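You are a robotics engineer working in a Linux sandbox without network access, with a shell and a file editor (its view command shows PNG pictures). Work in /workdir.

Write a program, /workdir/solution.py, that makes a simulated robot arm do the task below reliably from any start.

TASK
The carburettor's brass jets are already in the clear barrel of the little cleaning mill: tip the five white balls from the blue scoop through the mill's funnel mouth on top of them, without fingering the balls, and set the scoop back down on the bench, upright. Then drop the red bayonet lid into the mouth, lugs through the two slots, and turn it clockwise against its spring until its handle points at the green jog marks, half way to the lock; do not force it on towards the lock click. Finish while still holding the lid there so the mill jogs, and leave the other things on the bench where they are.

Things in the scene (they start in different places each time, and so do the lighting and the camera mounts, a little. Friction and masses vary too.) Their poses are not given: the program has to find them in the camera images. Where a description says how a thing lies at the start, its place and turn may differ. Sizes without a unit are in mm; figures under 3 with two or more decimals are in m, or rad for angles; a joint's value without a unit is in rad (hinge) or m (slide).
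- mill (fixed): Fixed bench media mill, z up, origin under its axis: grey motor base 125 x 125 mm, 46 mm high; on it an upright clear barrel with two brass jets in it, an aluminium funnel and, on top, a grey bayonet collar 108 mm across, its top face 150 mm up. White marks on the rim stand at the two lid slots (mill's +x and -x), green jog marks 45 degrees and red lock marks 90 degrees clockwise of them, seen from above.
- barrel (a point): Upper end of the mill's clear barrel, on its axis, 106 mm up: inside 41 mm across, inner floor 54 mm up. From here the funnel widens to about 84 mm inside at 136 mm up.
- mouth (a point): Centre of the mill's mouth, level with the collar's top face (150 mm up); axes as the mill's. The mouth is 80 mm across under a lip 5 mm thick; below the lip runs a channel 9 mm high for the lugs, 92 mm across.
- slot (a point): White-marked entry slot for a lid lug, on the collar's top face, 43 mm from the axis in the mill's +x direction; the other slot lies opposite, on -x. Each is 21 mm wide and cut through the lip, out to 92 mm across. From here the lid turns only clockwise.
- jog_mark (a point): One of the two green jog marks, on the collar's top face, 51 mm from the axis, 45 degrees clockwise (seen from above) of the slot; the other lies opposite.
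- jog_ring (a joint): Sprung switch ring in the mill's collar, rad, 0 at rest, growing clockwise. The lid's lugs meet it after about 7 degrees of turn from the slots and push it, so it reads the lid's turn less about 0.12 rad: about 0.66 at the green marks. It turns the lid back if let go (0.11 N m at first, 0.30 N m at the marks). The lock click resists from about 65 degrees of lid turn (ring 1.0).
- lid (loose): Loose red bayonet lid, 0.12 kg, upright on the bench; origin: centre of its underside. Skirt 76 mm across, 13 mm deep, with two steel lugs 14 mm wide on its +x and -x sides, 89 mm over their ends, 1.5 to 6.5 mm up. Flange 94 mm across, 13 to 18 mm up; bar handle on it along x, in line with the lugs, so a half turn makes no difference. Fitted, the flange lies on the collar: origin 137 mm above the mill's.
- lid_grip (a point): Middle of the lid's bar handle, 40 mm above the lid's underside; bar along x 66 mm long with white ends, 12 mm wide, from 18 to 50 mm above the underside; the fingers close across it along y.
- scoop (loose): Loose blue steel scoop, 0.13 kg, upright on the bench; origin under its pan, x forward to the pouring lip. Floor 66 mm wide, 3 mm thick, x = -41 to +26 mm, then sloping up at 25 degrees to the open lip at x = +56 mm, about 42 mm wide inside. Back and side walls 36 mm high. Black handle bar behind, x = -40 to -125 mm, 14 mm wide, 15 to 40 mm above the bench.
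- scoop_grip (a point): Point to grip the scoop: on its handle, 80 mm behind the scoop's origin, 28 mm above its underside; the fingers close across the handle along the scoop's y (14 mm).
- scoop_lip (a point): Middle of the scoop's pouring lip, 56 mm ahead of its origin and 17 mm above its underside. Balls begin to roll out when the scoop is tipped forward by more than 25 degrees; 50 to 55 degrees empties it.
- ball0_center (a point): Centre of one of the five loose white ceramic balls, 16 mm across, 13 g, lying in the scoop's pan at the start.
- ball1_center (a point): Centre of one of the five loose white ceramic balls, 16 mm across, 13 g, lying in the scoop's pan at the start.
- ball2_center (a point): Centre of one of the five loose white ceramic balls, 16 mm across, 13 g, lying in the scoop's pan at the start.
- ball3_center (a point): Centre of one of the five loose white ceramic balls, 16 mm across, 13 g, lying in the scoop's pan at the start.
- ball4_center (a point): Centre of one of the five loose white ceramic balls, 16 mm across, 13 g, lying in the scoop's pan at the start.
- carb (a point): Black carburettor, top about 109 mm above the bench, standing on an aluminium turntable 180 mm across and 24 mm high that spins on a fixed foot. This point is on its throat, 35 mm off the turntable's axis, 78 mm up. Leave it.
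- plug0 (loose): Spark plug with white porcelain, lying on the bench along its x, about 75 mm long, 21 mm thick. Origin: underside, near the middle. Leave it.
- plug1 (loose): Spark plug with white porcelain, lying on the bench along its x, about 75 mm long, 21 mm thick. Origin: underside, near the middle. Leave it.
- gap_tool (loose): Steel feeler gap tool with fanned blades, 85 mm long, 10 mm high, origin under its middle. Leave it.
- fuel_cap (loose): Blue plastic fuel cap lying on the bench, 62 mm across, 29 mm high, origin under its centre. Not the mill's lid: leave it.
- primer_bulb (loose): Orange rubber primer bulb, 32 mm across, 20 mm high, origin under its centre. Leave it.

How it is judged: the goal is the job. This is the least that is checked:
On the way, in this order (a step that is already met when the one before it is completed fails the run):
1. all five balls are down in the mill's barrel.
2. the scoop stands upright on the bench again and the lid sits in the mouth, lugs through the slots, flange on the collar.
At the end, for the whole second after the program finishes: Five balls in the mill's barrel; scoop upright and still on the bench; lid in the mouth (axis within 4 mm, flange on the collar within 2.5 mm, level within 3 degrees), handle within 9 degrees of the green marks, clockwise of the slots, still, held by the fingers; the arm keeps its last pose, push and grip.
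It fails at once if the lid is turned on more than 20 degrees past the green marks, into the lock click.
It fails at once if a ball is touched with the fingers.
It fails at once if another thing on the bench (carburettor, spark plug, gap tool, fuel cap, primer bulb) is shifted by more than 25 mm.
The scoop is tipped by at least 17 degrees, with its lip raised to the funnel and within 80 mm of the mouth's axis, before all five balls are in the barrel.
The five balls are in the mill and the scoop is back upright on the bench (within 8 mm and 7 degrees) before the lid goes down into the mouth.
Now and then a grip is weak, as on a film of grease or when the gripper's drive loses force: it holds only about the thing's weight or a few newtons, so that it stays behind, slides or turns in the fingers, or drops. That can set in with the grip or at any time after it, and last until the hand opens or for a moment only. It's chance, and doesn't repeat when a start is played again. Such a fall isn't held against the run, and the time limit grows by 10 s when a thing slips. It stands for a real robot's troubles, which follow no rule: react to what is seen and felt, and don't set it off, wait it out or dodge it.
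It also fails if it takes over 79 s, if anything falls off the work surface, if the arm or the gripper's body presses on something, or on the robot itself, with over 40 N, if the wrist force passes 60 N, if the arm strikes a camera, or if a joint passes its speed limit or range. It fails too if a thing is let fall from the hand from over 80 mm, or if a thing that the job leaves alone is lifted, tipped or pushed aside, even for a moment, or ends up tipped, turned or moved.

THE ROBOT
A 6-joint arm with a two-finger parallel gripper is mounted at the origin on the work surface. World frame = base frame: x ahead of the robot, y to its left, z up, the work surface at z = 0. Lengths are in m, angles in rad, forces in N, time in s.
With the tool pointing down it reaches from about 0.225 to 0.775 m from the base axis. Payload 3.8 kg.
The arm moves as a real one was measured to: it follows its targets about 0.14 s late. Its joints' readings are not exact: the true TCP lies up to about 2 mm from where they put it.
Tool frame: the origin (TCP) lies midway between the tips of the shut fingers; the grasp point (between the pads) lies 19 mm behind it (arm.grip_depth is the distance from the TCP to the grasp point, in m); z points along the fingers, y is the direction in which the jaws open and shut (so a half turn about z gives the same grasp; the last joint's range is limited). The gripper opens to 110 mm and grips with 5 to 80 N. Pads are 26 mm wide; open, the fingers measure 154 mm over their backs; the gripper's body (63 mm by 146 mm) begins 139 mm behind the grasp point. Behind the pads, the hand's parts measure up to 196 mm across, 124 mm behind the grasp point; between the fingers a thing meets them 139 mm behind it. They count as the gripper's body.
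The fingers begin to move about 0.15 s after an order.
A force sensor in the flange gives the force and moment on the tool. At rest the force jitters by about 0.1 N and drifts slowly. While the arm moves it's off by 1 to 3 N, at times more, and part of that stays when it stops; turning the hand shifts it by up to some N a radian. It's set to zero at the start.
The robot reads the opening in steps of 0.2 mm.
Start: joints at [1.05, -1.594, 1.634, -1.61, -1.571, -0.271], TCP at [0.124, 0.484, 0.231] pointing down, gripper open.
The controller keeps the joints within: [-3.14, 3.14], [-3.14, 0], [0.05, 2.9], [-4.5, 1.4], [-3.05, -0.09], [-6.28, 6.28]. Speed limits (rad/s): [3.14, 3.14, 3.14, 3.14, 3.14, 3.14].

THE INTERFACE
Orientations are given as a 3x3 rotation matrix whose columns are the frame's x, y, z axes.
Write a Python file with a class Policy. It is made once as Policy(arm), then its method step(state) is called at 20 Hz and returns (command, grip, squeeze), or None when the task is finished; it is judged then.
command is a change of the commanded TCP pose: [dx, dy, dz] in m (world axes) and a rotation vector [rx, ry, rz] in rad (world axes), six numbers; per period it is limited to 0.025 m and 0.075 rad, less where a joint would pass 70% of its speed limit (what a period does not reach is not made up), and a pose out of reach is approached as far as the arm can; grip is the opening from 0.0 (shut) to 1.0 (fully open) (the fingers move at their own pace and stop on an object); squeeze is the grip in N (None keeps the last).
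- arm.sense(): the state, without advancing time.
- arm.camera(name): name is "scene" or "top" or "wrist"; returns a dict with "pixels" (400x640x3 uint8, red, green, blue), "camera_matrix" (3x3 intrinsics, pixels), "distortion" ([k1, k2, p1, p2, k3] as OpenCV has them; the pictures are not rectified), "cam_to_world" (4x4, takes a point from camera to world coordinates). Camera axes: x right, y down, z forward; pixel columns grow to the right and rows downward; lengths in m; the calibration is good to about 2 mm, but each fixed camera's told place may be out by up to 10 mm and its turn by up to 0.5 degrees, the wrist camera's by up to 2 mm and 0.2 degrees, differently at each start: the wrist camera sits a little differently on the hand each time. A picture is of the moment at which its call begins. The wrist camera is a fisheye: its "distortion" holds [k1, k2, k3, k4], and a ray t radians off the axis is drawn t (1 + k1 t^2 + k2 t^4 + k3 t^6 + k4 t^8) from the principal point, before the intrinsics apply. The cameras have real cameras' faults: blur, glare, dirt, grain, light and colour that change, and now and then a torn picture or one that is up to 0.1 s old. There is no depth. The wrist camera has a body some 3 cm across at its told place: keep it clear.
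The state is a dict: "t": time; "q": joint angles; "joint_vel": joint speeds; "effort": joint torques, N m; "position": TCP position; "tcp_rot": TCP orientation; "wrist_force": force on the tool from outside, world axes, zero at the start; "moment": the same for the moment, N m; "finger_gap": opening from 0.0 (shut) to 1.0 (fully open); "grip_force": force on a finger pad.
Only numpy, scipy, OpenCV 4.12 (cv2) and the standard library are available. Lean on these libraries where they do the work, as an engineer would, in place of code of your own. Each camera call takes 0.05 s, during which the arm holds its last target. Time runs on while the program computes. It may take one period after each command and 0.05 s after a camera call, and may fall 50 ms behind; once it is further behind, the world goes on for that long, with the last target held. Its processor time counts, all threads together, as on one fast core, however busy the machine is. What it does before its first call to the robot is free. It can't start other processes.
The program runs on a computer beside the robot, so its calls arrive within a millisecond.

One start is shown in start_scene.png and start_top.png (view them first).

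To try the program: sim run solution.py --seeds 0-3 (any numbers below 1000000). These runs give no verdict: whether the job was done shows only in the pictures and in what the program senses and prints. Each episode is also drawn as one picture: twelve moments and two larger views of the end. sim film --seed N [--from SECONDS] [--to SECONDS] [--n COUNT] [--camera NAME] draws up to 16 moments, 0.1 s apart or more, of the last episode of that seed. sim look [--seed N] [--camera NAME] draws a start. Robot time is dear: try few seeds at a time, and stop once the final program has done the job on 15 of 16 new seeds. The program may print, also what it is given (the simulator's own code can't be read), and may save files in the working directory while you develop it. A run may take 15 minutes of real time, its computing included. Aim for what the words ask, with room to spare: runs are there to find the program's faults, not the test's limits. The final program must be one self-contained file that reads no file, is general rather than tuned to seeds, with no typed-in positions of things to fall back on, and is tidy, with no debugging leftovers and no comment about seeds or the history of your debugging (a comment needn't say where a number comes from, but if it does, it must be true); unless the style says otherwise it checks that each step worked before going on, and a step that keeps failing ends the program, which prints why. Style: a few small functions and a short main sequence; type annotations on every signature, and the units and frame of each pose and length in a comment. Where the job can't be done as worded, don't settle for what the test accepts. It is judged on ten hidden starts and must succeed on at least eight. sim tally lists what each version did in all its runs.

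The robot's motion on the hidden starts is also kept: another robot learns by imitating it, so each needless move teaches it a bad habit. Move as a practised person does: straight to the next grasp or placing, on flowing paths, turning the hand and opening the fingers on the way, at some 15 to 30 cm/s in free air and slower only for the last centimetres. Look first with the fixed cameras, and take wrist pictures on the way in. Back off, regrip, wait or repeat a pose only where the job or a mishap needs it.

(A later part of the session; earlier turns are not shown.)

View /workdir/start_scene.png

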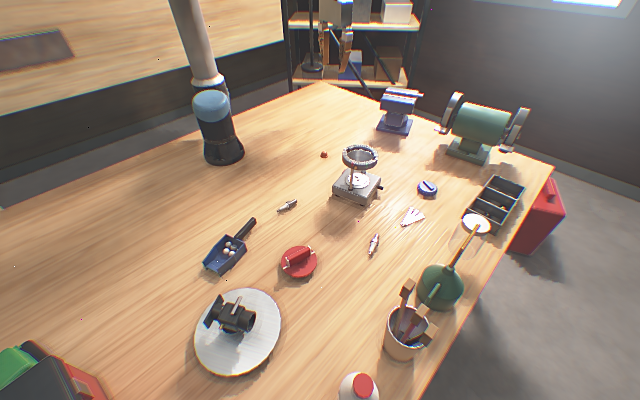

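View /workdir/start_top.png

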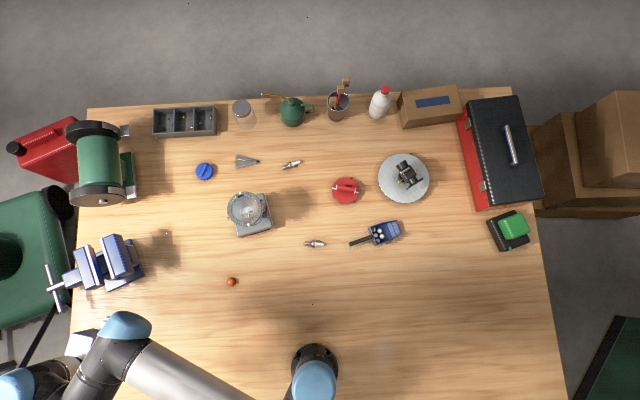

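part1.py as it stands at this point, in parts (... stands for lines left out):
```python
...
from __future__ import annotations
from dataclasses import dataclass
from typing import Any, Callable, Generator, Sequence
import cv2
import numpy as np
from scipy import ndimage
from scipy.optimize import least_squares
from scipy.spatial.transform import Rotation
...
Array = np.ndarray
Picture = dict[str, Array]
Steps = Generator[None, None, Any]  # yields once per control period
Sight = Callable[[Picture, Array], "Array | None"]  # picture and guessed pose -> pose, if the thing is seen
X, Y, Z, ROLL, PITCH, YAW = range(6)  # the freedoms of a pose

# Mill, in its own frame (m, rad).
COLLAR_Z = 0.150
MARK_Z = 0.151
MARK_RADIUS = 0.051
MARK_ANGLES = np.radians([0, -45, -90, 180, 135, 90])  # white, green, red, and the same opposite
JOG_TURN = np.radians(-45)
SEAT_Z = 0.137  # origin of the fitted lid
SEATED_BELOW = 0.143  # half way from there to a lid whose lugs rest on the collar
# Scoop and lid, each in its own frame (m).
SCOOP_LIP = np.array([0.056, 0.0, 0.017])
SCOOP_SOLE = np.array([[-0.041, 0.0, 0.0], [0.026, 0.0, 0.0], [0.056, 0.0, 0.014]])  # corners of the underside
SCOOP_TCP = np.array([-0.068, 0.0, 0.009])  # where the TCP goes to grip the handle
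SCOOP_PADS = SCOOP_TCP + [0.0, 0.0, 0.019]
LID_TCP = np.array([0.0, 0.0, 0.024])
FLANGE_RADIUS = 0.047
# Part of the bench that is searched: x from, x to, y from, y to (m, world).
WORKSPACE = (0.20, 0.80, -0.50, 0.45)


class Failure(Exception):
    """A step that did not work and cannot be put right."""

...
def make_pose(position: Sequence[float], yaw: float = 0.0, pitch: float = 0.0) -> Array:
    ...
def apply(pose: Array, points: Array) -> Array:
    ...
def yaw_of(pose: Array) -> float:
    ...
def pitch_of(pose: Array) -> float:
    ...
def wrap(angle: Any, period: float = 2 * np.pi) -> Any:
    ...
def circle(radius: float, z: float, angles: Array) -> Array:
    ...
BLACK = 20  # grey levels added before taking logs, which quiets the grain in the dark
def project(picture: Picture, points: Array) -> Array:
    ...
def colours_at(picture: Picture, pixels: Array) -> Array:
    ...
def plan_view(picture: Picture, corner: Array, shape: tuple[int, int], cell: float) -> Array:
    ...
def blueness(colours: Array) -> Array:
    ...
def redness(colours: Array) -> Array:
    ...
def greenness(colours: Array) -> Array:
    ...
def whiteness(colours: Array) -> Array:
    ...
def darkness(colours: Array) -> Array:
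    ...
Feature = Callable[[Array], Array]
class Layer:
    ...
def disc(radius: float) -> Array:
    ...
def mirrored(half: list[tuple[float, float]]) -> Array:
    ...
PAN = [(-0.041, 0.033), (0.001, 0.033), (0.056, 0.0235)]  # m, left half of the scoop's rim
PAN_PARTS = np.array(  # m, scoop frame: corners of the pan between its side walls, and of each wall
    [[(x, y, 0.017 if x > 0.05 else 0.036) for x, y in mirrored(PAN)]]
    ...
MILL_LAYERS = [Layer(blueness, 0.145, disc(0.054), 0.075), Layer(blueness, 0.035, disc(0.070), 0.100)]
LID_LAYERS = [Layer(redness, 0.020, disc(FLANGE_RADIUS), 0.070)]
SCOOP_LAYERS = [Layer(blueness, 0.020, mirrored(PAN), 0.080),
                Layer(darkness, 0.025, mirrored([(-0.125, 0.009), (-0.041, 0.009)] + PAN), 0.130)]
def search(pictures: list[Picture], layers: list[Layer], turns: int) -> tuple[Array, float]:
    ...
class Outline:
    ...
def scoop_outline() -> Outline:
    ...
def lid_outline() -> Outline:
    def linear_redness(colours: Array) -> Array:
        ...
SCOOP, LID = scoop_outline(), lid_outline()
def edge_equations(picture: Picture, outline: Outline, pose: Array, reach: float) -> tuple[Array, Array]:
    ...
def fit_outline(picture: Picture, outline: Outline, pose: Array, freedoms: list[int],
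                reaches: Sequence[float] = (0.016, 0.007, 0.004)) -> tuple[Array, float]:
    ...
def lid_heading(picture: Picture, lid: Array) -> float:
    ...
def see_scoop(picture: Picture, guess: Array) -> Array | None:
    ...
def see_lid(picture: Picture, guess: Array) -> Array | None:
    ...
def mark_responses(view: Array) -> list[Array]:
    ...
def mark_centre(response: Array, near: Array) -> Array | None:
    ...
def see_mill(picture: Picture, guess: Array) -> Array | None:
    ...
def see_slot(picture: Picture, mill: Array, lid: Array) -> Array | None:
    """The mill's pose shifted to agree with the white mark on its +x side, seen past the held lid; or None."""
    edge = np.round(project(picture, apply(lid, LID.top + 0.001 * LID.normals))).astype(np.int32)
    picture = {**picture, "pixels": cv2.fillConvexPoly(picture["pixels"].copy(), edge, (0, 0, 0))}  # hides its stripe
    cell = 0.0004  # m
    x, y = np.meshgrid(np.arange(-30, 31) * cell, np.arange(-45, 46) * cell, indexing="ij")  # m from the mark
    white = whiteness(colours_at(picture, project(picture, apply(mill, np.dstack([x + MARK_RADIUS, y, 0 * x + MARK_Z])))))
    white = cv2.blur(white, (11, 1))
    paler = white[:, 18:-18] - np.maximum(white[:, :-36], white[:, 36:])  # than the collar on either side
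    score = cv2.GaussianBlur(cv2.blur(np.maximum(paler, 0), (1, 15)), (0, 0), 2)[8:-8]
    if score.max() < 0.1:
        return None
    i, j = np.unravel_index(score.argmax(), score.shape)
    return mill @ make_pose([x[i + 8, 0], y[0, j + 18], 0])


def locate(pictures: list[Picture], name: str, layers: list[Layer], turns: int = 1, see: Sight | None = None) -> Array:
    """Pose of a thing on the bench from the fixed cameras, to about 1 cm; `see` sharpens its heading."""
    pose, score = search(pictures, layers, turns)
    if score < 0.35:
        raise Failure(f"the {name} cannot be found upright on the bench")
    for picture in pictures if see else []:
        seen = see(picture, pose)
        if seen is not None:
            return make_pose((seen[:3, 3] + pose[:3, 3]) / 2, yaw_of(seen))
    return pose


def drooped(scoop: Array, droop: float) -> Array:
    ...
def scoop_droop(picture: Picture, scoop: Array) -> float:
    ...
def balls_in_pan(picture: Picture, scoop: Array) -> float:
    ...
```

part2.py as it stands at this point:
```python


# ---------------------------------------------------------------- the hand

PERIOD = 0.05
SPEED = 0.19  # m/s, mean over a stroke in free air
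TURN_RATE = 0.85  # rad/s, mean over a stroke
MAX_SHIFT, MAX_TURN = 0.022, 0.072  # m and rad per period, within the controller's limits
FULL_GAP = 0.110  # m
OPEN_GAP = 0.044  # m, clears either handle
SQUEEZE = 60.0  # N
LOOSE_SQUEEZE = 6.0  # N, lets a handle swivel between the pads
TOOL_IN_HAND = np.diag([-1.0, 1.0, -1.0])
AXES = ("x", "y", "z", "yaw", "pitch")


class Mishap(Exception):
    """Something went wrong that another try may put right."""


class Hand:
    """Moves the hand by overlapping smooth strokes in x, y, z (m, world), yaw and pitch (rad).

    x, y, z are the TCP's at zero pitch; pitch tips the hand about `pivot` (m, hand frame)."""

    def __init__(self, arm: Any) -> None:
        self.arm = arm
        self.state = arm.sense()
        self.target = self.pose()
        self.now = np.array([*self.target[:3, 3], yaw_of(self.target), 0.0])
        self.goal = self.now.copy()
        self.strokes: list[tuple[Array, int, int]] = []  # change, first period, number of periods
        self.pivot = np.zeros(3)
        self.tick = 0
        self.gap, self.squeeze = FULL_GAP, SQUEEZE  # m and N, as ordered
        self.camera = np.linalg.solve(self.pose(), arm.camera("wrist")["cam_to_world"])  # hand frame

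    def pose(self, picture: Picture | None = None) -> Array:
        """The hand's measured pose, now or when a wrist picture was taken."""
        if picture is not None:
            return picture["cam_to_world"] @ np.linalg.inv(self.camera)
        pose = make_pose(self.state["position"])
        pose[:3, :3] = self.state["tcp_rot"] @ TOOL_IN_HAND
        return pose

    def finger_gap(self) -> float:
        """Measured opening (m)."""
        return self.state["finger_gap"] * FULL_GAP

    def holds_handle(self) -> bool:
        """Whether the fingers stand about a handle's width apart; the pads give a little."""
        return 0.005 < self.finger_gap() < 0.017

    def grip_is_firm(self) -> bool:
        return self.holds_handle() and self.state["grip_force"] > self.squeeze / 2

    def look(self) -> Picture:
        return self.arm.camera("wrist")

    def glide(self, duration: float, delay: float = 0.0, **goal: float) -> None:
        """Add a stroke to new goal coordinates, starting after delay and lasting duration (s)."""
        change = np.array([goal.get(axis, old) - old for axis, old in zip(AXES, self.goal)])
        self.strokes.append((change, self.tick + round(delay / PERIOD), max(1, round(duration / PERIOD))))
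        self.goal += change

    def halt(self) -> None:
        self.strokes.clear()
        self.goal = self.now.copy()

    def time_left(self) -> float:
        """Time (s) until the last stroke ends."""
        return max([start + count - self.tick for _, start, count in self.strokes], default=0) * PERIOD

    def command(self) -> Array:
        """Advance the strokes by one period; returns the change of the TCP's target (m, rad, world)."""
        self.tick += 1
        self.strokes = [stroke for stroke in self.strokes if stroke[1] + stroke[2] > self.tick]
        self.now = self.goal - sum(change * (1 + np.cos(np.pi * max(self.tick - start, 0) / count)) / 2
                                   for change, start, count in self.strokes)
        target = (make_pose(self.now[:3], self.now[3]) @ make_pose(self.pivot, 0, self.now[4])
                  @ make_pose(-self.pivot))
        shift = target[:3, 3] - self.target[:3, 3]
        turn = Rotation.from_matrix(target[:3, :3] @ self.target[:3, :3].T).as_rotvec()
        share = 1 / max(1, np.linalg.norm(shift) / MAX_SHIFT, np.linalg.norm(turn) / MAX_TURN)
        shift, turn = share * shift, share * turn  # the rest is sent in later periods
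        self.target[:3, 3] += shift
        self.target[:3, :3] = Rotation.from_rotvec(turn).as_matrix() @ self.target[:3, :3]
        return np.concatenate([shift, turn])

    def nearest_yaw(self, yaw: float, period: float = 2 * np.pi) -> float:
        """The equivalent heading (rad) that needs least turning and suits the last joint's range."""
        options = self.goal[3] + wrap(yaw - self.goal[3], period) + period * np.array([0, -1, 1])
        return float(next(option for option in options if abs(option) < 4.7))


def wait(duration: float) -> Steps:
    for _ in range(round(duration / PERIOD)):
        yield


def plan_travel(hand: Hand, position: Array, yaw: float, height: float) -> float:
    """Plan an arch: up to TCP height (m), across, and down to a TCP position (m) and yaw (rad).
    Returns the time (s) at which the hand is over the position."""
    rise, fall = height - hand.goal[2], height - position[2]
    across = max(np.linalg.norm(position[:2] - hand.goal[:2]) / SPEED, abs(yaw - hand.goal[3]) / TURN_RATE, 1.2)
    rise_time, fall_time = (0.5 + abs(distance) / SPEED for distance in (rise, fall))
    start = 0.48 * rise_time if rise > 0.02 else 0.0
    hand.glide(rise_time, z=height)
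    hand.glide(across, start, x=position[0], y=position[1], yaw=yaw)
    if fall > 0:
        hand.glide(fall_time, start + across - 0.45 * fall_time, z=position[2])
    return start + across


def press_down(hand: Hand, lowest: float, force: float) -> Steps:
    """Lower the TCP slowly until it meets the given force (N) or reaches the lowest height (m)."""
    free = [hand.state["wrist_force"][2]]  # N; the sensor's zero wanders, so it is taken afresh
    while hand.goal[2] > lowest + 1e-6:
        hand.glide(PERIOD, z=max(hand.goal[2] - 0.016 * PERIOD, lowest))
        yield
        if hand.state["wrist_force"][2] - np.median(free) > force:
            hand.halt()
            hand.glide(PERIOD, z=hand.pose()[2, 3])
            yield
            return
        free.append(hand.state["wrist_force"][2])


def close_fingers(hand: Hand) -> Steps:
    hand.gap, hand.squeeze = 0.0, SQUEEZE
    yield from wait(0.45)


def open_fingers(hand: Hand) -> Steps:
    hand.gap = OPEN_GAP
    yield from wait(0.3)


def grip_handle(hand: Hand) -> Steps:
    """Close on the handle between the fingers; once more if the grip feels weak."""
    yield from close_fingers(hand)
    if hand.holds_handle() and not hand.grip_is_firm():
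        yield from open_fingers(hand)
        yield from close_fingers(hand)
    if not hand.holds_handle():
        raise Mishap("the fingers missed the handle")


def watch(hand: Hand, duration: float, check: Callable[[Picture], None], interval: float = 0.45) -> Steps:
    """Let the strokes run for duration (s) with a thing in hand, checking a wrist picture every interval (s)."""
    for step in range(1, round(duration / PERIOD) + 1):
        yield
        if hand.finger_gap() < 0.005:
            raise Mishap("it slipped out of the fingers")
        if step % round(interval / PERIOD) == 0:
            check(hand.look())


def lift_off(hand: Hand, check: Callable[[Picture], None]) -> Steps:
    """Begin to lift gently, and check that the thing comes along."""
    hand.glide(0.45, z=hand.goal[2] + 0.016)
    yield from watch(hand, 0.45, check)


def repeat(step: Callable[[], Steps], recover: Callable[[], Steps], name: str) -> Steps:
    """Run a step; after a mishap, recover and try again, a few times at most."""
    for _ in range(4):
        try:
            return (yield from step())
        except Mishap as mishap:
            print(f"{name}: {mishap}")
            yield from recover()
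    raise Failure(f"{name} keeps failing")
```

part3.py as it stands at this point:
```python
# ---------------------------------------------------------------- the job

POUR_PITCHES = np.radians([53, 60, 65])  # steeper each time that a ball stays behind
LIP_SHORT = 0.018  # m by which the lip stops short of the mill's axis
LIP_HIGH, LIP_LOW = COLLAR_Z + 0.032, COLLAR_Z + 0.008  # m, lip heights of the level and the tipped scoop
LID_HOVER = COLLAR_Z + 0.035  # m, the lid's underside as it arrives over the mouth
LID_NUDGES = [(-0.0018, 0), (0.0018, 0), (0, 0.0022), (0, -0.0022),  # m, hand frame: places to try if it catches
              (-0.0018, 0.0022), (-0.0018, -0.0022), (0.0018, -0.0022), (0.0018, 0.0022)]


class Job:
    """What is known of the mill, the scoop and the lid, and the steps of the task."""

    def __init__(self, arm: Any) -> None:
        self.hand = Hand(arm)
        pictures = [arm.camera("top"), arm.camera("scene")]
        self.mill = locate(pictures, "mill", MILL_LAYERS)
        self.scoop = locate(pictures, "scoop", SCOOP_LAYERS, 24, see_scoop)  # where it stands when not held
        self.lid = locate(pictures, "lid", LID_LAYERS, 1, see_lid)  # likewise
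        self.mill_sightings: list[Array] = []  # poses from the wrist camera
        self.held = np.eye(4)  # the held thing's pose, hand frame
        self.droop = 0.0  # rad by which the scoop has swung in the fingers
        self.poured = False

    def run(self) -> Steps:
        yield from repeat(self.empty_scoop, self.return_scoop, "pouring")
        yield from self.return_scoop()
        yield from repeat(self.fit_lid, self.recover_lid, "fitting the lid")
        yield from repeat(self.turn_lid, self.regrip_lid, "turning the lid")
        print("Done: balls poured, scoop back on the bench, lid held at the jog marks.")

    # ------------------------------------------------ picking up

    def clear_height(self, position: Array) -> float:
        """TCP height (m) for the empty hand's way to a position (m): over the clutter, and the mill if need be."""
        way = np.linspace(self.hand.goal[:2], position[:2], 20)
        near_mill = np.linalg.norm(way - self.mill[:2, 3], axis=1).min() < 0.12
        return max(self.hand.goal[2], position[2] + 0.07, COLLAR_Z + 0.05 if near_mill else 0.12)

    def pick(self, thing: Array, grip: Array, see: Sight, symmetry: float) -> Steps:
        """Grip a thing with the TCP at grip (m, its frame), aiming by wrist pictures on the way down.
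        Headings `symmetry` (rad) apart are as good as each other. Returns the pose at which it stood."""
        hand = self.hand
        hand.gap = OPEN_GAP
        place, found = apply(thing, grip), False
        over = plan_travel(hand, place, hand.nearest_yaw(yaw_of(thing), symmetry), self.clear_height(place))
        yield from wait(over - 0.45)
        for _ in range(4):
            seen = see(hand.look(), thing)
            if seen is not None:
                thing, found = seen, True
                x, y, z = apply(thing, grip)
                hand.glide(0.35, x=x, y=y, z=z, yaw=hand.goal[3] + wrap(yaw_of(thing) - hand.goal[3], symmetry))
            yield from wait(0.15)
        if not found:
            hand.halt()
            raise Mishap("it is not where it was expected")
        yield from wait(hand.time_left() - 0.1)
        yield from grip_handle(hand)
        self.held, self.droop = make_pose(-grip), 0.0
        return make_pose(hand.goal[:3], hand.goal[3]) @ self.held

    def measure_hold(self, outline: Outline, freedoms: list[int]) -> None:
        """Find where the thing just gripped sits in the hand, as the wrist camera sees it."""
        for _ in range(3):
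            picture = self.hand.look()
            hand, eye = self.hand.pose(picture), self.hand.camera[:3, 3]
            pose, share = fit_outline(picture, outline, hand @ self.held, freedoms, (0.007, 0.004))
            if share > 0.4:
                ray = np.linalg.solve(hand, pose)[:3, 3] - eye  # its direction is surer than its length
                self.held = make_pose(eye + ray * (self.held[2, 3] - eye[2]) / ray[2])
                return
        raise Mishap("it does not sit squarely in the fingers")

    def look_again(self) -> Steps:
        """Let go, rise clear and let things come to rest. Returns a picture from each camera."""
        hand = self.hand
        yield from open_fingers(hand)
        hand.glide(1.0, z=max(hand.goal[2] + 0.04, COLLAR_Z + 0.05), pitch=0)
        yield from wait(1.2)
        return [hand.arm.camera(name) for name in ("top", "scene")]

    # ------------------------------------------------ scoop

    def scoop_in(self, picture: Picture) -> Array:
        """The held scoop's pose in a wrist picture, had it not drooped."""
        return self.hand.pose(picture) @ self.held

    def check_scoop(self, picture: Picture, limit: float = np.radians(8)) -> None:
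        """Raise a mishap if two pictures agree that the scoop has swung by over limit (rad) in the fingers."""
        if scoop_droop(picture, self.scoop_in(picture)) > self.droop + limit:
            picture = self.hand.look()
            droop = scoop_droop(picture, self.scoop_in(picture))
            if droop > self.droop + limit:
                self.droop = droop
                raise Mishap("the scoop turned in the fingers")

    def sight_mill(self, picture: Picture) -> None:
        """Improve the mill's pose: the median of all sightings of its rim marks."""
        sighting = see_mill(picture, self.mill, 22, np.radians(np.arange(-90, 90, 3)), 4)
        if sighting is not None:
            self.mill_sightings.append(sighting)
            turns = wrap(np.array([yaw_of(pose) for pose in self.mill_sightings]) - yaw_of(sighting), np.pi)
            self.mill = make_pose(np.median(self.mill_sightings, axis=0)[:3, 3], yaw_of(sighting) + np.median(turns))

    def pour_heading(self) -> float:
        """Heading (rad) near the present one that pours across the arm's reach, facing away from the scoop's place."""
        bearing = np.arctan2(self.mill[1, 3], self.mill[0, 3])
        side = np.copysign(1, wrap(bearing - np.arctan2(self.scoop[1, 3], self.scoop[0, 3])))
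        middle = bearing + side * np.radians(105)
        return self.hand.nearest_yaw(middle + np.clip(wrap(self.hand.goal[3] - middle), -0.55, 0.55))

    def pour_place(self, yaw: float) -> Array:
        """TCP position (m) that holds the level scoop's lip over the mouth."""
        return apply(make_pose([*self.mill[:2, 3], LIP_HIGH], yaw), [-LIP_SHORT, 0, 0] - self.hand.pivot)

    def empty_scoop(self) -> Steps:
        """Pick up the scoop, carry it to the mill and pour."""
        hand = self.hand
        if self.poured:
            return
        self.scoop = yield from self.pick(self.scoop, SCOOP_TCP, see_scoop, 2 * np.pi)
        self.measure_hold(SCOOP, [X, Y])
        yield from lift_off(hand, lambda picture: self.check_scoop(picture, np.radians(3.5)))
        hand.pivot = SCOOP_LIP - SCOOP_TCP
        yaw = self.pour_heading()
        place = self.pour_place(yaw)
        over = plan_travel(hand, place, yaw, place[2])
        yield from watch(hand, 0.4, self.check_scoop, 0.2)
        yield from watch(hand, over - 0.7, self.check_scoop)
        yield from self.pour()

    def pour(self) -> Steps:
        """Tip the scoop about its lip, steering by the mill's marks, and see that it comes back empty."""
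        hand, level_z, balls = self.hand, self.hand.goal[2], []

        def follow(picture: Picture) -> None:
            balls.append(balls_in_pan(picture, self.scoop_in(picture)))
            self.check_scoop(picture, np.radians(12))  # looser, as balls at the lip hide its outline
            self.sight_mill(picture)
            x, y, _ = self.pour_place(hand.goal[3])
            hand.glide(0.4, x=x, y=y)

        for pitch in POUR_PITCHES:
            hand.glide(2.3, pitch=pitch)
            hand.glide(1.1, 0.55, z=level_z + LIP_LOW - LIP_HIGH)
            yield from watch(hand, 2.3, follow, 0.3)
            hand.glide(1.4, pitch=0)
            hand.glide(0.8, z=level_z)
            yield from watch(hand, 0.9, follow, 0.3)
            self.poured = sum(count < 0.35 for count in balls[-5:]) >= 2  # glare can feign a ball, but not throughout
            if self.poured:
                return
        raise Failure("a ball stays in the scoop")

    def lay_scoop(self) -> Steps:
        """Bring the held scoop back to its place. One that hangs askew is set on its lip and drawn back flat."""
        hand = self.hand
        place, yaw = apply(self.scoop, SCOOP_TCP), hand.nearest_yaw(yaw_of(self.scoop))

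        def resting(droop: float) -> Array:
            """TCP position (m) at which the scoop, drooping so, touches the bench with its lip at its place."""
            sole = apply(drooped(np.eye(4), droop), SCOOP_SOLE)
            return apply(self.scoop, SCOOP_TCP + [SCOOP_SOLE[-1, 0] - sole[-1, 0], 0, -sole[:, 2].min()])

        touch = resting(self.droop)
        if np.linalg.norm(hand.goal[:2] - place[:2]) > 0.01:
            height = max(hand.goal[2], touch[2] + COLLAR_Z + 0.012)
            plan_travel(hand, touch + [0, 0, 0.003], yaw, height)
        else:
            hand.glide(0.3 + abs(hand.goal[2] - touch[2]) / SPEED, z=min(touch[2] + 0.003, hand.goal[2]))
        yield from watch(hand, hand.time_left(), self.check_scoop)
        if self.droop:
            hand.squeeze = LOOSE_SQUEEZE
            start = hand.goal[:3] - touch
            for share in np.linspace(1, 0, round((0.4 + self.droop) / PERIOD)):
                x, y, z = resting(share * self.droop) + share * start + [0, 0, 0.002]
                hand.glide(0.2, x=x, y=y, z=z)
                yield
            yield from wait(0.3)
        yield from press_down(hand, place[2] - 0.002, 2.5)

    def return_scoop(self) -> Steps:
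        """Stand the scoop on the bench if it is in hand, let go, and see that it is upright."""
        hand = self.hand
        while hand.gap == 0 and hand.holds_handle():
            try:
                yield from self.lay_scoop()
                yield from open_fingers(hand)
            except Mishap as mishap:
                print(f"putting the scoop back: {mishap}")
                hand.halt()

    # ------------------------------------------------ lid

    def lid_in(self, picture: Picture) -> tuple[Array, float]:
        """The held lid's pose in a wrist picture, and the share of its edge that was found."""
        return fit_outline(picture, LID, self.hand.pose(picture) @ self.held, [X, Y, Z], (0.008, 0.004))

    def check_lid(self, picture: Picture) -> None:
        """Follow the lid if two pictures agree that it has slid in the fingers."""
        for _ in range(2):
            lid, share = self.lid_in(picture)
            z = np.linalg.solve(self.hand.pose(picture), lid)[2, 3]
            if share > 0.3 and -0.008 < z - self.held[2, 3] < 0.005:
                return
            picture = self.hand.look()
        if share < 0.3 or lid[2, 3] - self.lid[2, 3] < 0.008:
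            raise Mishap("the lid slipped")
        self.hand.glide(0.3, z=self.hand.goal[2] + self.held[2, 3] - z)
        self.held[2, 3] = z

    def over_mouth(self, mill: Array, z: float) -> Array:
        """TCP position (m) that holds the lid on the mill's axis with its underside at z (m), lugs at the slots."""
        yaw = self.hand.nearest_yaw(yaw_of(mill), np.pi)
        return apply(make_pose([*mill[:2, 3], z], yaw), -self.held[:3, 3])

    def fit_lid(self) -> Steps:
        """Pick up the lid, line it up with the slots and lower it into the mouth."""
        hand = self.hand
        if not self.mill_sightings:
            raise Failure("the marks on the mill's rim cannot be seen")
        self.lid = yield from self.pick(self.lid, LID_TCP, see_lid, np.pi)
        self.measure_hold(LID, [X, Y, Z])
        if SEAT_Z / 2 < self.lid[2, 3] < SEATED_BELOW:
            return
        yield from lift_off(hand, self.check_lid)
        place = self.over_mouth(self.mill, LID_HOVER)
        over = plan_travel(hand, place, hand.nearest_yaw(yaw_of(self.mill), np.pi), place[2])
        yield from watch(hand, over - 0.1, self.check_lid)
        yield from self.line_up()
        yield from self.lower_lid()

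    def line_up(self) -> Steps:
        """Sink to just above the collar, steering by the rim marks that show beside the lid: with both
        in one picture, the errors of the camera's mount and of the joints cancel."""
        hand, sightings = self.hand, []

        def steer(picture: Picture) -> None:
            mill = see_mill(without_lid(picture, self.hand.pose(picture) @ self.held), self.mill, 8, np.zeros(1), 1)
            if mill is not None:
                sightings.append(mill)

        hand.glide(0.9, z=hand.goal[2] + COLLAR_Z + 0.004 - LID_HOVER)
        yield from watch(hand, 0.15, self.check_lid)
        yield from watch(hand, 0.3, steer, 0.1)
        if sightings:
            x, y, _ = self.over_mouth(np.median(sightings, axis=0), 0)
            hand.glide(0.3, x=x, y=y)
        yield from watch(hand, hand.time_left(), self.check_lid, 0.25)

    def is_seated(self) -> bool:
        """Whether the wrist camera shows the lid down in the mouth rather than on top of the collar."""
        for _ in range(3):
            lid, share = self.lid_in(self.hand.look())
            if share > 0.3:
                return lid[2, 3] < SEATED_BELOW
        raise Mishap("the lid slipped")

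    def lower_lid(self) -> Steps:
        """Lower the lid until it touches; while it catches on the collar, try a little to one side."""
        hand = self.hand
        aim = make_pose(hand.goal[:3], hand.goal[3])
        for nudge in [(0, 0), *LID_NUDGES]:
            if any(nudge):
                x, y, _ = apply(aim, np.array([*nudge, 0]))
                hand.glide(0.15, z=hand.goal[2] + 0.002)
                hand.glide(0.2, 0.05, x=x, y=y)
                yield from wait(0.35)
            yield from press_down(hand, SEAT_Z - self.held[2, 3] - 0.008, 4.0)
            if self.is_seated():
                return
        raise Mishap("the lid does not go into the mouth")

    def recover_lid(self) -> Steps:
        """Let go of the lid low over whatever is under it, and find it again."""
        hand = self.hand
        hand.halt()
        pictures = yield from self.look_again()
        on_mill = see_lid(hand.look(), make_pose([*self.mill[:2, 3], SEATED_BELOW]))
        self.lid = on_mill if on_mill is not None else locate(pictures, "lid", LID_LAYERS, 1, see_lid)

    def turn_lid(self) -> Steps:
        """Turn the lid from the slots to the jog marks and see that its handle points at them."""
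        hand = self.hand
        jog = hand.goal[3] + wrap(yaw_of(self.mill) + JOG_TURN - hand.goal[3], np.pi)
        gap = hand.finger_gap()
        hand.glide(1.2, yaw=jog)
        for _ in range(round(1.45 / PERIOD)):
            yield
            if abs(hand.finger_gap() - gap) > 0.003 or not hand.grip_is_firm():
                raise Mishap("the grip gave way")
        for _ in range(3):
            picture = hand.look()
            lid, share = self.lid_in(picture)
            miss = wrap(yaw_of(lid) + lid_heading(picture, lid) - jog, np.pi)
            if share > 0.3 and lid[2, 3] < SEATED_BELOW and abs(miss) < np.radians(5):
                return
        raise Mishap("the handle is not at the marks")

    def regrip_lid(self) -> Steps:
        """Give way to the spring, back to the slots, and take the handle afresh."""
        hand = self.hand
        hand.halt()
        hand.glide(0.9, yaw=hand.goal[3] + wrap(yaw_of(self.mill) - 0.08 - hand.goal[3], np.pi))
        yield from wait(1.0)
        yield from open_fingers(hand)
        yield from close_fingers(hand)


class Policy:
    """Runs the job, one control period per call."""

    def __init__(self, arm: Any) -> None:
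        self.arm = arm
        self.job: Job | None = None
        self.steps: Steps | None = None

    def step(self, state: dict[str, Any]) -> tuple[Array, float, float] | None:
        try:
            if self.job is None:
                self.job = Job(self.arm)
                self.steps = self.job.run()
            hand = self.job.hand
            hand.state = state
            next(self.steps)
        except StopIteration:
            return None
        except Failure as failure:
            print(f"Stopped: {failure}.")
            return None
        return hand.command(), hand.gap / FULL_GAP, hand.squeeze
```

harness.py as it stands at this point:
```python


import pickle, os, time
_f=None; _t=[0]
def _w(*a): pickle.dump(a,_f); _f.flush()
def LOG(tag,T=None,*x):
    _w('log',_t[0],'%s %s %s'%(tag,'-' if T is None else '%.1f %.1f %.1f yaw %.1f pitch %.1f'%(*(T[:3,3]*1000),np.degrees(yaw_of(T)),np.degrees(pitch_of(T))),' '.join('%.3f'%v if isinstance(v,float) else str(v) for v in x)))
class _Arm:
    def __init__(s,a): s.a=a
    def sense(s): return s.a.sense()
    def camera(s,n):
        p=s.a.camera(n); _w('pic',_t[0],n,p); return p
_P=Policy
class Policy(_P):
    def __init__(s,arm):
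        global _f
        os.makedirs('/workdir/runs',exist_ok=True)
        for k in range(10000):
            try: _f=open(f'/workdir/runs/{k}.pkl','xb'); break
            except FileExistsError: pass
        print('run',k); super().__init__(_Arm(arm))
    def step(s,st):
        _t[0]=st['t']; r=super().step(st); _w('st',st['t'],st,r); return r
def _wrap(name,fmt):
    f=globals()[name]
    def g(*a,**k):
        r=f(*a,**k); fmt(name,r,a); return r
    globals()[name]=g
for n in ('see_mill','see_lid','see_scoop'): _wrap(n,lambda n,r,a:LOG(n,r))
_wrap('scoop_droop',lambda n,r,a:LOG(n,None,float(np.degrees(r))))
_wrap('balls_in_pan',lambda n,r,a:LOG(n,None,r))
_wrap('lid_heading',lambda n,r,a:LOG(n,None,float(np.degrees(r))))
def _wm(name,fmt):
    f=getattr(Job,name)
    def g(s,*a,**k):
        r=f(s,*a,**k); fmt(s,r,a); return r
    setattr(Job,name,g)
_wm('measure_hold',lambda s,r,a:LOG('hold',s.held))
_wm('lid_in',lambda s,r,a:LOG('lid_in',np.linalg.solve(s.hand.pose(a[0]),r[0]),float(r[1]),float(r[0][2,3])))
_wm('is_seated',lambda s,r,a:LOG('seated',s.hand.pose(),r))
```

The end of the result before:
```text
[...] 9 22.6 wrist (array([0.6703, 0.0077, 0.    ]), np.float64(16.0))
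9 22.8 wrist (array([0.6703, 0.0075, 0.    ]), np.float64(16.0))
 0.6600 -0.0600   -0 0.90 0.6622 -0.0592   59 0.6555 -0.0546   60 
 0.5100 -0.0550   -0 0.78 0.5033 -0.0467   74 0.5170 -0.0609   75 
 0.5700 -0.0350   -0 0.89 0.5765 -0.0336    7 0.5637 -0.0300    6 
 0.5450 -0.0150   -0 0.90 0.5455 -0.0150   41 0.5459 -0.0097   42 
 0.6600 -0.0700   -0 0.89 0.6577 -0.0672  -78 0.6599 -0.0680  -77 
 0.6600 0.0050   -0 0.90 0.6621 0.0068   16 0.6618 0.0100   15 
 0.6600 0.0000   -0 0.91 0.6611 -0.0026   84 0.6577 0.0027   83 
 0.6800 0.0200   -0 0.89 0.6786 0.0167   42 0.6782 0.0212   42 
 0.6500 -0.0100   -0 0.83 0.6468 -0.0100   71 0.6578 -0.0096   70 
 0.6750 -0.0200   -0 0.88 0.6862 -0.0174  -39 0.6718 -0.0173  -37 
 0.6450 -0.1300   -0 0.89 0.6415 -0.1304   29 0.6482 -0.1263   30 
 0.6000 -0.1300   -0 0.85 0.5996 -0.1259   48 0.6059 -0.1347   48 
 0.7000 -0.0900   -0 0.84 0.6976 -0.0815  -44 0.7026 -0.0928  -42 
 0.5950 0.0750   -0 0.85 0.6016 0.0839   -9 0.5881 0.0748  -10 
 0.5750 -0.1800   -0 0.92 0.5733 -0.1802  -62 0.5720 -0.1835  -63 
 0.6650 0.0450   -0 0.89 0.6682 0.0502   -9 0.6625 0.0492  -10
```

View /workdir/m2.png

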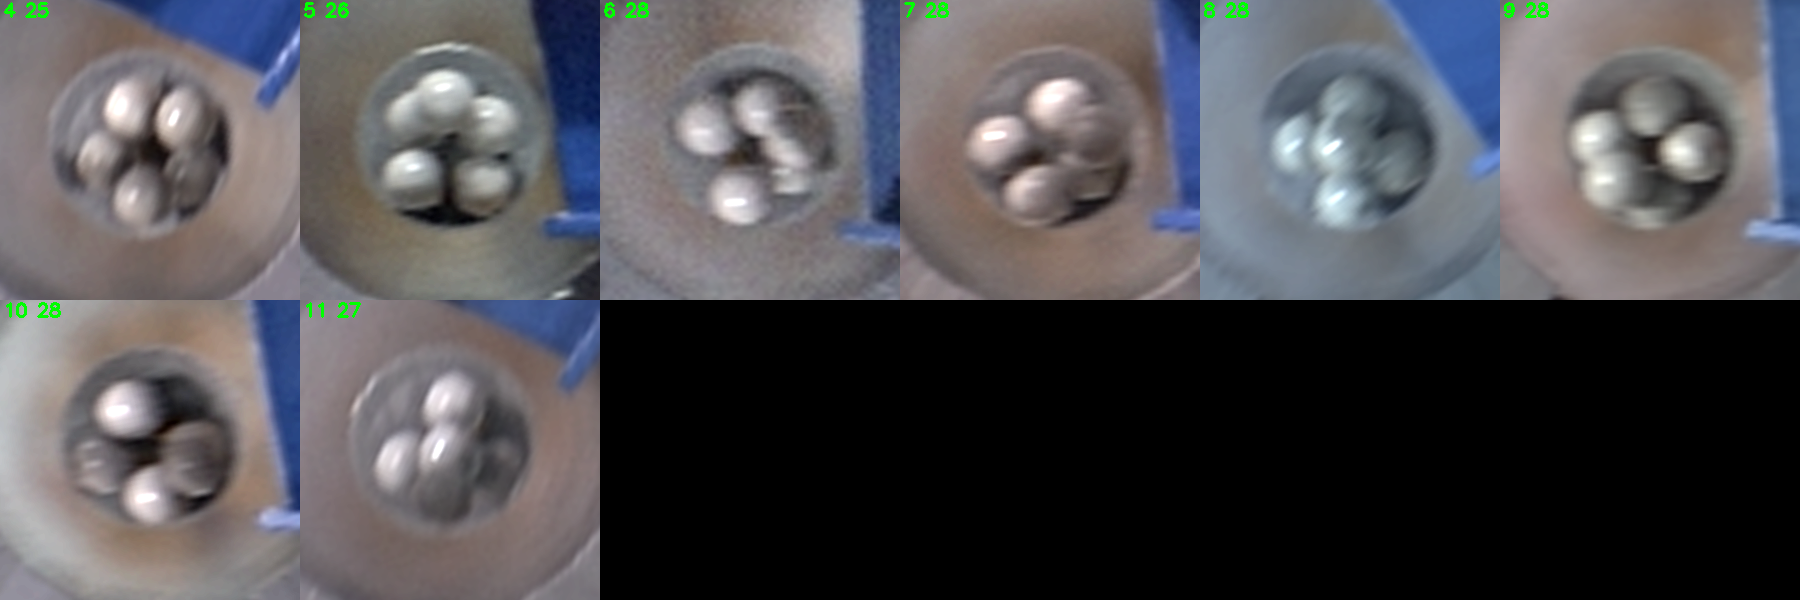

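```bash
cd /workdir; python3 - <<'E'
s=open('part1.py').read()
s=s.replace("FLANGE_RADIUS = 0.047\n","FLANGE_RADIUS = 0.0463  # as its edge shows in pictures, a little under the true 47 mm\n")
s=s.replace("LID.top + 0.001 * LID.normals","LID.top + 0.0017 * LID.normals")
s=s.replace("MARK_RADIUS = 0.051\n","MARK_RADIUS = 0.0512\n")
s=s.replace('''    if score < 0.35:
        raise Failure(f"the {name} cannot be found upright on the bench")''','''    if score < 0.3:
        raise Failure(f"the {name} cannot be found on the bench")''')
open('part1.py','w').write(s)

s=open('part2.py').read()
a=s.index("    def halt"); b=s.index("    def time_left")
s=s[:a]+'''    def halt(self, duration: float = 0.0) -> None:
        """Drop all strokes and come to rest within duration (s)."""
        count = round(duration / PERIOD)
        overrun = (self.now - self.before) * count * 2 / np.pi
        self.strokes = [(2 * overrun, self.tick - count, 2 * count)] if count else []  # a stroke's second half
        self.goal = self.now + overrun

'''+s[b:]
s=s.replace("        self.goal = self.now.copy()\n        self.strokes: list","        self.before, self.goal = self.now.copy(), self.now.copy()  # a period ago; when all strokes have ended\n        self.strokes: list")
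s=s.replace("        self.tick += 1\n","        self.tick += 1\n        self.before = self.now\n")
a=s.index("def lift_off"); b=s.index("def repeat")
s=s[:a]+'''def lift_off(hand: Hand, check: Callable[[Picture], None]) -> Steps:
    """Begin to lift gently, and check that the grip stays firm and the thing comes along."""
    hand.glide(0.45, z=hand.goal[2] + 0.016)
    for _ in range(round(0.45 / PERIOD)):
        yield
        if not hand.grip_is_firm():
            raise Mishap("the grip is weak")
    check(hand.look())


'''+s[b:]
a=s.index("def repeat"); s=s[:a]
open('part2.py','w').write(s)

s=open('part3.py').read()
a=s.index("    def run(self)"); b=s.index("    # ------------------------------------------------ picking up")
s=s[:a]+'''    def run(self) -> Steps:
        yield from self.attempt("pouring", self.empty_scoop, self.return_scoop)
        yield from self.return_scoop()
        yield from self.attempt("fitting the lid", self.fit_lid, self.release_lid)
        yield from self.attempt("turning the lid", self.turn_lid, self.regrip_lid)
        print("Done: balls poured, scoop back on the bench, lid held at the jog marks.")

    def attempt(self, name: str, step: Callable[[], Steps], recover: Callable[[], Steps]) -> Steps:
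        """Run a step; after a mishap, recover and try again, a few times at most."""
        for _ in range(4):
            try:
                yield from step()
                return
            except Mishap as mishap:
                print(f"Mishap in {name}: {mishap}.")
                self.hand.halt(0.25)
                yield from recover()
        raise Failure(f"{name} keeps failing")

'''+s[b:]
a=s.index("    def pick(self"); b=s.index("    def measure_hold")
s=s[:a]+'''    def aim(self, thing: Array, grip: Array, see: Sight, symmetry: float) -> Steps:
        """Steer the hand over a thing's grip point (m, its frame) until two wrist pictures agree on its pose."""
        hand, last = self.hand, None
        for _ in range(8):
            seen = see(hand.look(), thing)
            if seen is not None:
                x, y, _ = apply(seen, grip)
                turn = wrap(yaw_of(seen) - hand.goal[3], symmetry)
                shift = np.hypot(x - hand.goal[0], y - hand.goal[1])
                hand.glide(0.35 + abs(turn) / TURN_RATE + shift / SPEED, x=x, y=y, yaw=hand.goal[3] + turn)
                if last is not None and shift < 0.004 and abs(turn) < 0.08:
                    return seen
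                thing = last = seen
            yield from wait(0.15)
        raise Mishap("it is not where it was expected")

    def pick(self, thing: Array, grip: Array, see: Sight, symmetry: float) -> Steps:
        """Grip a thing with the TCP at grip (m, its frame); headings `symmetry` (rad) apart serve alike.
        Returns the pose at which it stood."""
        hand = self.hand
        hand.gap = OPEN_GAP
        place, yaw = apply(thing, grip), hand.nearest_yaw(yaw_of(thing), symmetry)
        if np.linalg.norm(place[:2] - hand.goal[:2]) > 0.012 or abs(yaw - hand.goal[3]) > 0.2:
            yield from wait(plan_travel(hand, place + [0, 0, HOVER], yaw, self.clear_height(place)) - 0.1)
        z = apply((yield from self.aim(thing, grip, see, symmetry)), grip)[2]
        hand.glide(0.3 + abs(hand.goal[2] - z) / 0.13, max(hand.time_left() - 0.45, 0), z=z)
        yield from wait(hand.time_left() - 0.05)
        yield from grip_handle(hand)
        self.held, self.droop = make_pose(-grip), 0.0
        return make_pose(hand.goal[:3], hand.goal[3]) @ self.held

'''+s[b:]
a=s.index("    def look_again"); b=s.index("    # ------------------------------------------------ scoop")
s=s[:a]+'''    def sight(self, see: Sight, guess: Array) -> Array | None:
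        """A thing's pose from the wrist camera, allowing for one spoilt picture; or None."""
        seen = see(self.hand.look(), guess)
        return see(self.hand.look(), guess) if seen is None else seen

    def look_again(self) -> Steps:
        """Draw back, out of the fixed cameras' way, and return their pictures."""
        hand = self.hand
        x, y = hand.goal[:2] * 0.3 / np.linalg.norm(hand.goal[:2])  # m
        hand.glide(1.0, z=max(hand.goal[2], COLLAR_Z + 0.08), pitch=0)
        hand.glide(1.3, 0.5, x=x, y=y)
        yield from wait(hand.time_left())
        return [hand.arm.camera(name) for name in ("top", "scene")]

'''+s[b:]
s=s.replace("see_mill(picture, self.mill, 22, np.radians(np.arange(-90, 90, 3)), 4)","see_mill(picture, self.mill)")
a=s.index("    def check_scoop"); b=s.index("    def sight_mill")
s=s[:a]+'''    def scoop_swung(self, picture: Picture, limit: float) -> bool:
        """Whether two pictures agree that the scoop has drooped by over limit (rad) more; notes the droop."""
        if scoop_droop(picture, self.scoop_in(picture)) <= self.droop + limit:
            return False
        picture = self.hand.look()
        droop = scoop_droop(picture, self.scoop_in(picture))
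        if droop <= self.droop + limit:
            return False
        self.droop = droop
        return True

    def check_scoop(self, picture: Picture, limit: float = np.radians(8)) -> None:
        if self.scoop_swung(picture, limit):
            raise Mishap("the scoop turned in the fingers")

'''+s[b:]
s=s.replace('''        if self.poured:
            return
        self.scoop = yield''','''        self.scoop = yield''')
s=s.replace('''            balls.append(balls_in_pan(picture, self.scoop_in(picture)))
            self.check_scoop(picture, np.radians(12))  # looser, as balls at the lip hide its outline
''','''            self.scoop_swung(picture, np.radians(12))  # over the mouth, a swing only helps the pour
            balls.append(balls_in_pan(picture, drooped(self.scoop_in(picture), self.droop)))
''')
s=s.replace('''            self.poured = sum(count < 0.35 for count in balls[-5:]) >= 2  # glare can feign a ball, but not throughout
            if self.poured:
                return
''','''            if sum(count < 0.35 for count in balls[-5:]) >= 2:  # glare can feign a ball, but not at every angle
                return
''')
s=s.replace("        self.poured = False\n","")
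s=s.replace('''            height = max(hand.goal[2], touch[2] + COLLAR_Z + 0.012)
            plan_travel''','''            height = max(hand.goal[2], touch[2] + COLLAR_Z + 0.012)
            if self.droop:
                hand.glide(0.3 + (height - hand.goal[2]) / SPEED, z=height, pitch=0)
                yield from watch(hand, hand.time_left() - 0.2, self.check_scoop)
            plan_travel''')
a=s.index("    def return_scoop"); b=s.index("    # ------------------------------------------------ lid")
s=s[:a]+'''    def return_scoop(self) -> Steps:
        """Stand the scoop on the bench if it is in hand, let go, and see that it is upright."""
        hand = self.hand
        while hand.gap == 0 and hand.holds_handle():
            try:
                yield from self.lay_scoop()
                break
            except Mishap as mishap:
                print(f"Mishap in putting the scoop back: {mishap}.")
                hand.halt(0.25)
        yield from open_fingers(hand)
        seen = self.sight(see_scoop, self.scoop)
        if seen is None:
            seen = locate((yield from self.look_again()), "scoop", SCOOP_LAYERS, 24, see_scoop)
        self.scoop = seen

'''+s[b:]
a=s.index("    def check_lid"); b=s.index("    def over_mouth")
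s=s[:a]+'''    def lid_slide(self, picture: Picture) -> float:
        """How far (m) the lid has slid down in the fingers, if two pictures agree that it has; else zero."""
        for second in (False, True):
            picture = self.hand.look() if second else picture
            lid, share = self.lid_in(picture)
            slide = self.held[2, 3] - np.linalg.solve(self.hand.pose(picture), lid)[2, 3]
            if share < 0.3 or slide < 0.007:
                return 0.0
        return slide

    def check_lid(self, picture: Picture) -> None:
        if self.lid_slide(picture):
            raise Mishap("the lid stayed behind")

    def follow_lid(self, picture: Picture) -> None:
        """Raise the hand by as much as the lid has slid."""
        if slide := self.lid_slide(picture):
            self.hand.glide(0.3, z=self.hand.goal[2] + slide)
            self.held[2, 3] -= slide

'''+s[b:]
s=s.replace("over - 0.1, self.check_lid)","over - 0.1, self.follow_lid)")
a=s.index("    def line_up"); b=s.index("    def lower_lid")
s=s[:a]+'''    def line_up(self) -> Steps:
        """Sink to just above the collar, steering by the slot mark that shows beside the lid: with both
        seen by one camera from one place, the errors of its mount and of the joints cancel."""
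        hand, sightings = self.hand, []

        def note_slot(picture: Picture) -> None:
            mill = see_slot(picture, make_pose(self.mill[:3, 3], hand.goal[3]), hand.pose(picture) @ self.held)
            if mill is not None:
                sightings.append(mill)

        hand.glide(0.9, z=hand.goal[2] + COLLAR_Z + 0.004 - LID_HOVER)
        yield from wait(0.15)
        yield from watch(hand, 0.3, note_slot, 0.1)
        if sightings:
            x, y, _ = self.over_mouth(np.median(sightings, axis=0), 0)
            hand.glide(0.3, x=x, y=y)
        yield from watch(hand, hand.time_left(), self.follow_lid, 0.25)

    def is_seated(self) -> bool:
        """Whether the lid is down in the mouth rather than on top of the collar: by sight, else by the hand."""
        if not self.hand.holds_handle():
            raise Mishap("the lid slipped out of the fingers")
        for _ in range(2):
            lid, share = self.lid_in(self.hand.look())
            if share > 0.3:
                return lid[2, 3] < SEATED_BELOW
        return (self.hand.pose() @ self.held)[2, 3] < SEATED_BELOW

'''+s[b:]
a=s.index("    def recover_lid"); b=s.index("    def turn_lid")
s=s[:a]+'''    def release_lid(self) -> Steps:
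        """Set the lid down if it is still in hand, let go, and find it: on the mill, at its place or elsewhere."""
        hand = self.hand
        yield from wait(hand.time_left())
        if hand.gap == 0 and hand.holds_handle():
            yield from press_down(hand, hand.goal[2] - 0.008, 2.0)
        yield from open_fingers(hand)
        for guess in (make_pose([*self.mill[:2, 3], SEATED_BELOW]), self.lid):
            if np.linalg.norm(guess[:2, 3] - hand.goal[:2]) < 0.08 and (seen := self.sight(see_lid, guess)) is not None:
                self.lid = seen
                return
        self.lid = locate((yield from self.look_again()), "lid", LID_LAYERS, 1, see_lid)

'''+s[b:]
s=s.replace('''        hand = self.hand
        hand.halt()
        hand.glide(0.9, yaw''','''        hand = self.hand
        hand.glide(0.9, yaw''')
s=s.replace("LIP_SHORT =","HOVER = 0.042  # m above a grip: the fingertips stay clear of the handle until the aim is confirmed\nLIP_SHORT =")
open('part3.py','w').write(s)
s=open('harness.py').read()
s=s.replace("'see_mill','see_lid'","'see_mill','see_slot','see_lid'")
open('harness.py','w').write(s)
E
python3 t4.py | grep -v head; cat part1.py part2.py part3.py harness.py > dev.py; time sim run dev.py --seeds 8-15 | grep -v drawn
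```

```text
4 [0.3 0. ][0.1 0. ] [ 0.3 -0.4][ 0.2 -0.4] [ 0.3 -0.4][ 0.1 -0.4] 
   z -23 -23 -24 -23 -24 -24 -23 -24 -23 -23 -23 
5 [-0.4  0.3][-0.8  0.2] [0.  0.3][-0.3  0.2] [-0.4  0.3][-0.7  0.2] 
   z -24 -24 -24 -24 -24 -24 -24 -23 -23 -24 -23 -23 
6 [1.2 0.8][1.2 1. ] [0.4 0.8][0.4 1.1] [0.  0.4][0.1 0.6] 
   z -22 -22 -22 -22 -23 -22 -22 -22 -22 -21 -21 -22 -22 -22 
7 [ 0.2 -0.5][-0.1 -0.6] [-0.2 -0.9][-0.4 -1. ] [ 0.2 -0.9][-0.1 -1.1] 
   z -24 -25 -25 -25 -25 -26 -26 -26 -25 -25 -25 -25 -25 -24 -25 -24 -24 
8 [-0.3 -0.2][-1.4 -0.5] [-0.3  0.2][-1.3 -0.1] [ 0.1 -0.2][-0.9 -0.5] 
   z -23 -24 -24 -24 -23 -24 -27 -26 -26 -26 -25 -26 -26 
11 [0.5 0.3][0.2 0.1] [0.1 0.7][-0.2  0.5] [0.1 0.3][-0.2  0.1] 
   z -23 -23 -23 -23 -23 -23 -23 -23 -23 -23 -23 
9 [3.2 2.1][3.1 1.9] [3.2 1.7][3.1 1.6] [3.2 1.7][3.1 1.6] 
   z -25 -25 -25 -26 -25 -25 -25 -25 -25 -24 -23 -24 -24 -24 -24 -23 -24 -24 -69 -24 -24 
10 29.25 wrist (array([ 0.6461, -0.0013,  0.    ]), np.float64(73.0))
10 29.45 wrist (array([ 0.6466, -0.0016,  0.    ]), np.float64(72.0))
10 29.65 wrist (array([ 0.6467, -0.0015,  0.    ]), np.float64(72.0))
10 29.85 wrist (array([ 0.6467, -0.0015,  0.    ]), np.float64(72.0))
9 40.4 top None
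9 40.4 scene None
9 40.4 wrist (array([0.5559, 0.1932, 0.15  ]), np.float64(-18.0))
9 22.2 wrist (array([0.6734, 0.0126, 0.    ]), np.float64(14.0))
9 22.4 wrist (array([0.6725, 0.0113, 0.    ]), np.float64(14.0))
9 22.6 wrist (array([0.6707, 0.0078, 0.    ]), np.float64(16.0))
9 22.8 wrist (array([0.671 , 0.0077, 0.    ]), np.float64(16.0))
seed 8: ran (28.65 s)
  peaks (forces smoothed over 0.04 s; joint_speed as a share of its limit): {'wrist_N': 20.08, 'joint_speed': 0.51}
  printed:
    run 13
    Done: balls poured, scoop back on the bench, lid held at the jog marks.
seed 9: ran (28.9 s)
  peaks (forces smoothed over 0.04 s; joint_speed as a share of its limit): {'wrist_N': 19.43, 'joint_speed': 0.56}
  printed:
    run 14
    Done: balls poured, scoop back on the bench, lid held at the jog marks.
seed 10: ran (28.4 s)
  peaks (forces smoothed over 0.04 s; joint_speed as a share of its limit): {'wrist_N': 10.7, 'joint_speed': 0.38}
  printed:
    run 12
    Mishap in pouring: the grip is weak.
    Done: balls poured, scoop back on the bench, lid held at the jog marks.
seed 11: ran (28.05 s)
  peaks (forces smoothed over 0.04 s; joint_speed as a share of its limit): {'wrist_N': 20.21, 'joint_speed': 0.57}
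  printed:
    run 15
    Done: balls poured, scoop back on the bench, lid held at the jog marks.
seed 12: ran (27.06 s, 0.06 s of it while the program computed)
  peaks (forces smoothed over 0.04 s; joint_speed as a share of its limit): {'wrist_N': 19.56, 'joint_speed': 0.34}
  printed:
    run 16
    Done: balls poured, scoop back on the bench, lid held at the jog marks.
seed 13: ran (27.7 s)
  peaks (forces smoothed over 0.04 s; joint_speed as a share of its limit): {'wrist_N': 11.45, 'joint_speed': 0.49}
  printed:
    run 17
    Done: balls poured, scoop back on the bench, lid held at the jog marks.
seed 14: ran (26.0 s)
  peaks (forces smoothed over 0.04 s; joint_speed as a share of its limit): {'wrist_N': 19.05, 'joint_speed': 0.53}
  printed:
    run 18
    Done: balls poured, scoop back on the bench, lid held at the jog marks.
seed 15: ran (27.75 s)
  peaks (forces smoothed over 0.04 s; joint_speed as a share of its limit): {'wrist_N': 12.44, 'joint_speed': 0.32}
  printed:
    run 19
    Mishap in pouring: the grip is weak.
    Done: balls poured, scoop back on the bench, lid held at the jog marks.
8 run

real	2m40.757s
user	0m0.049s
sys	0m0.011s
```

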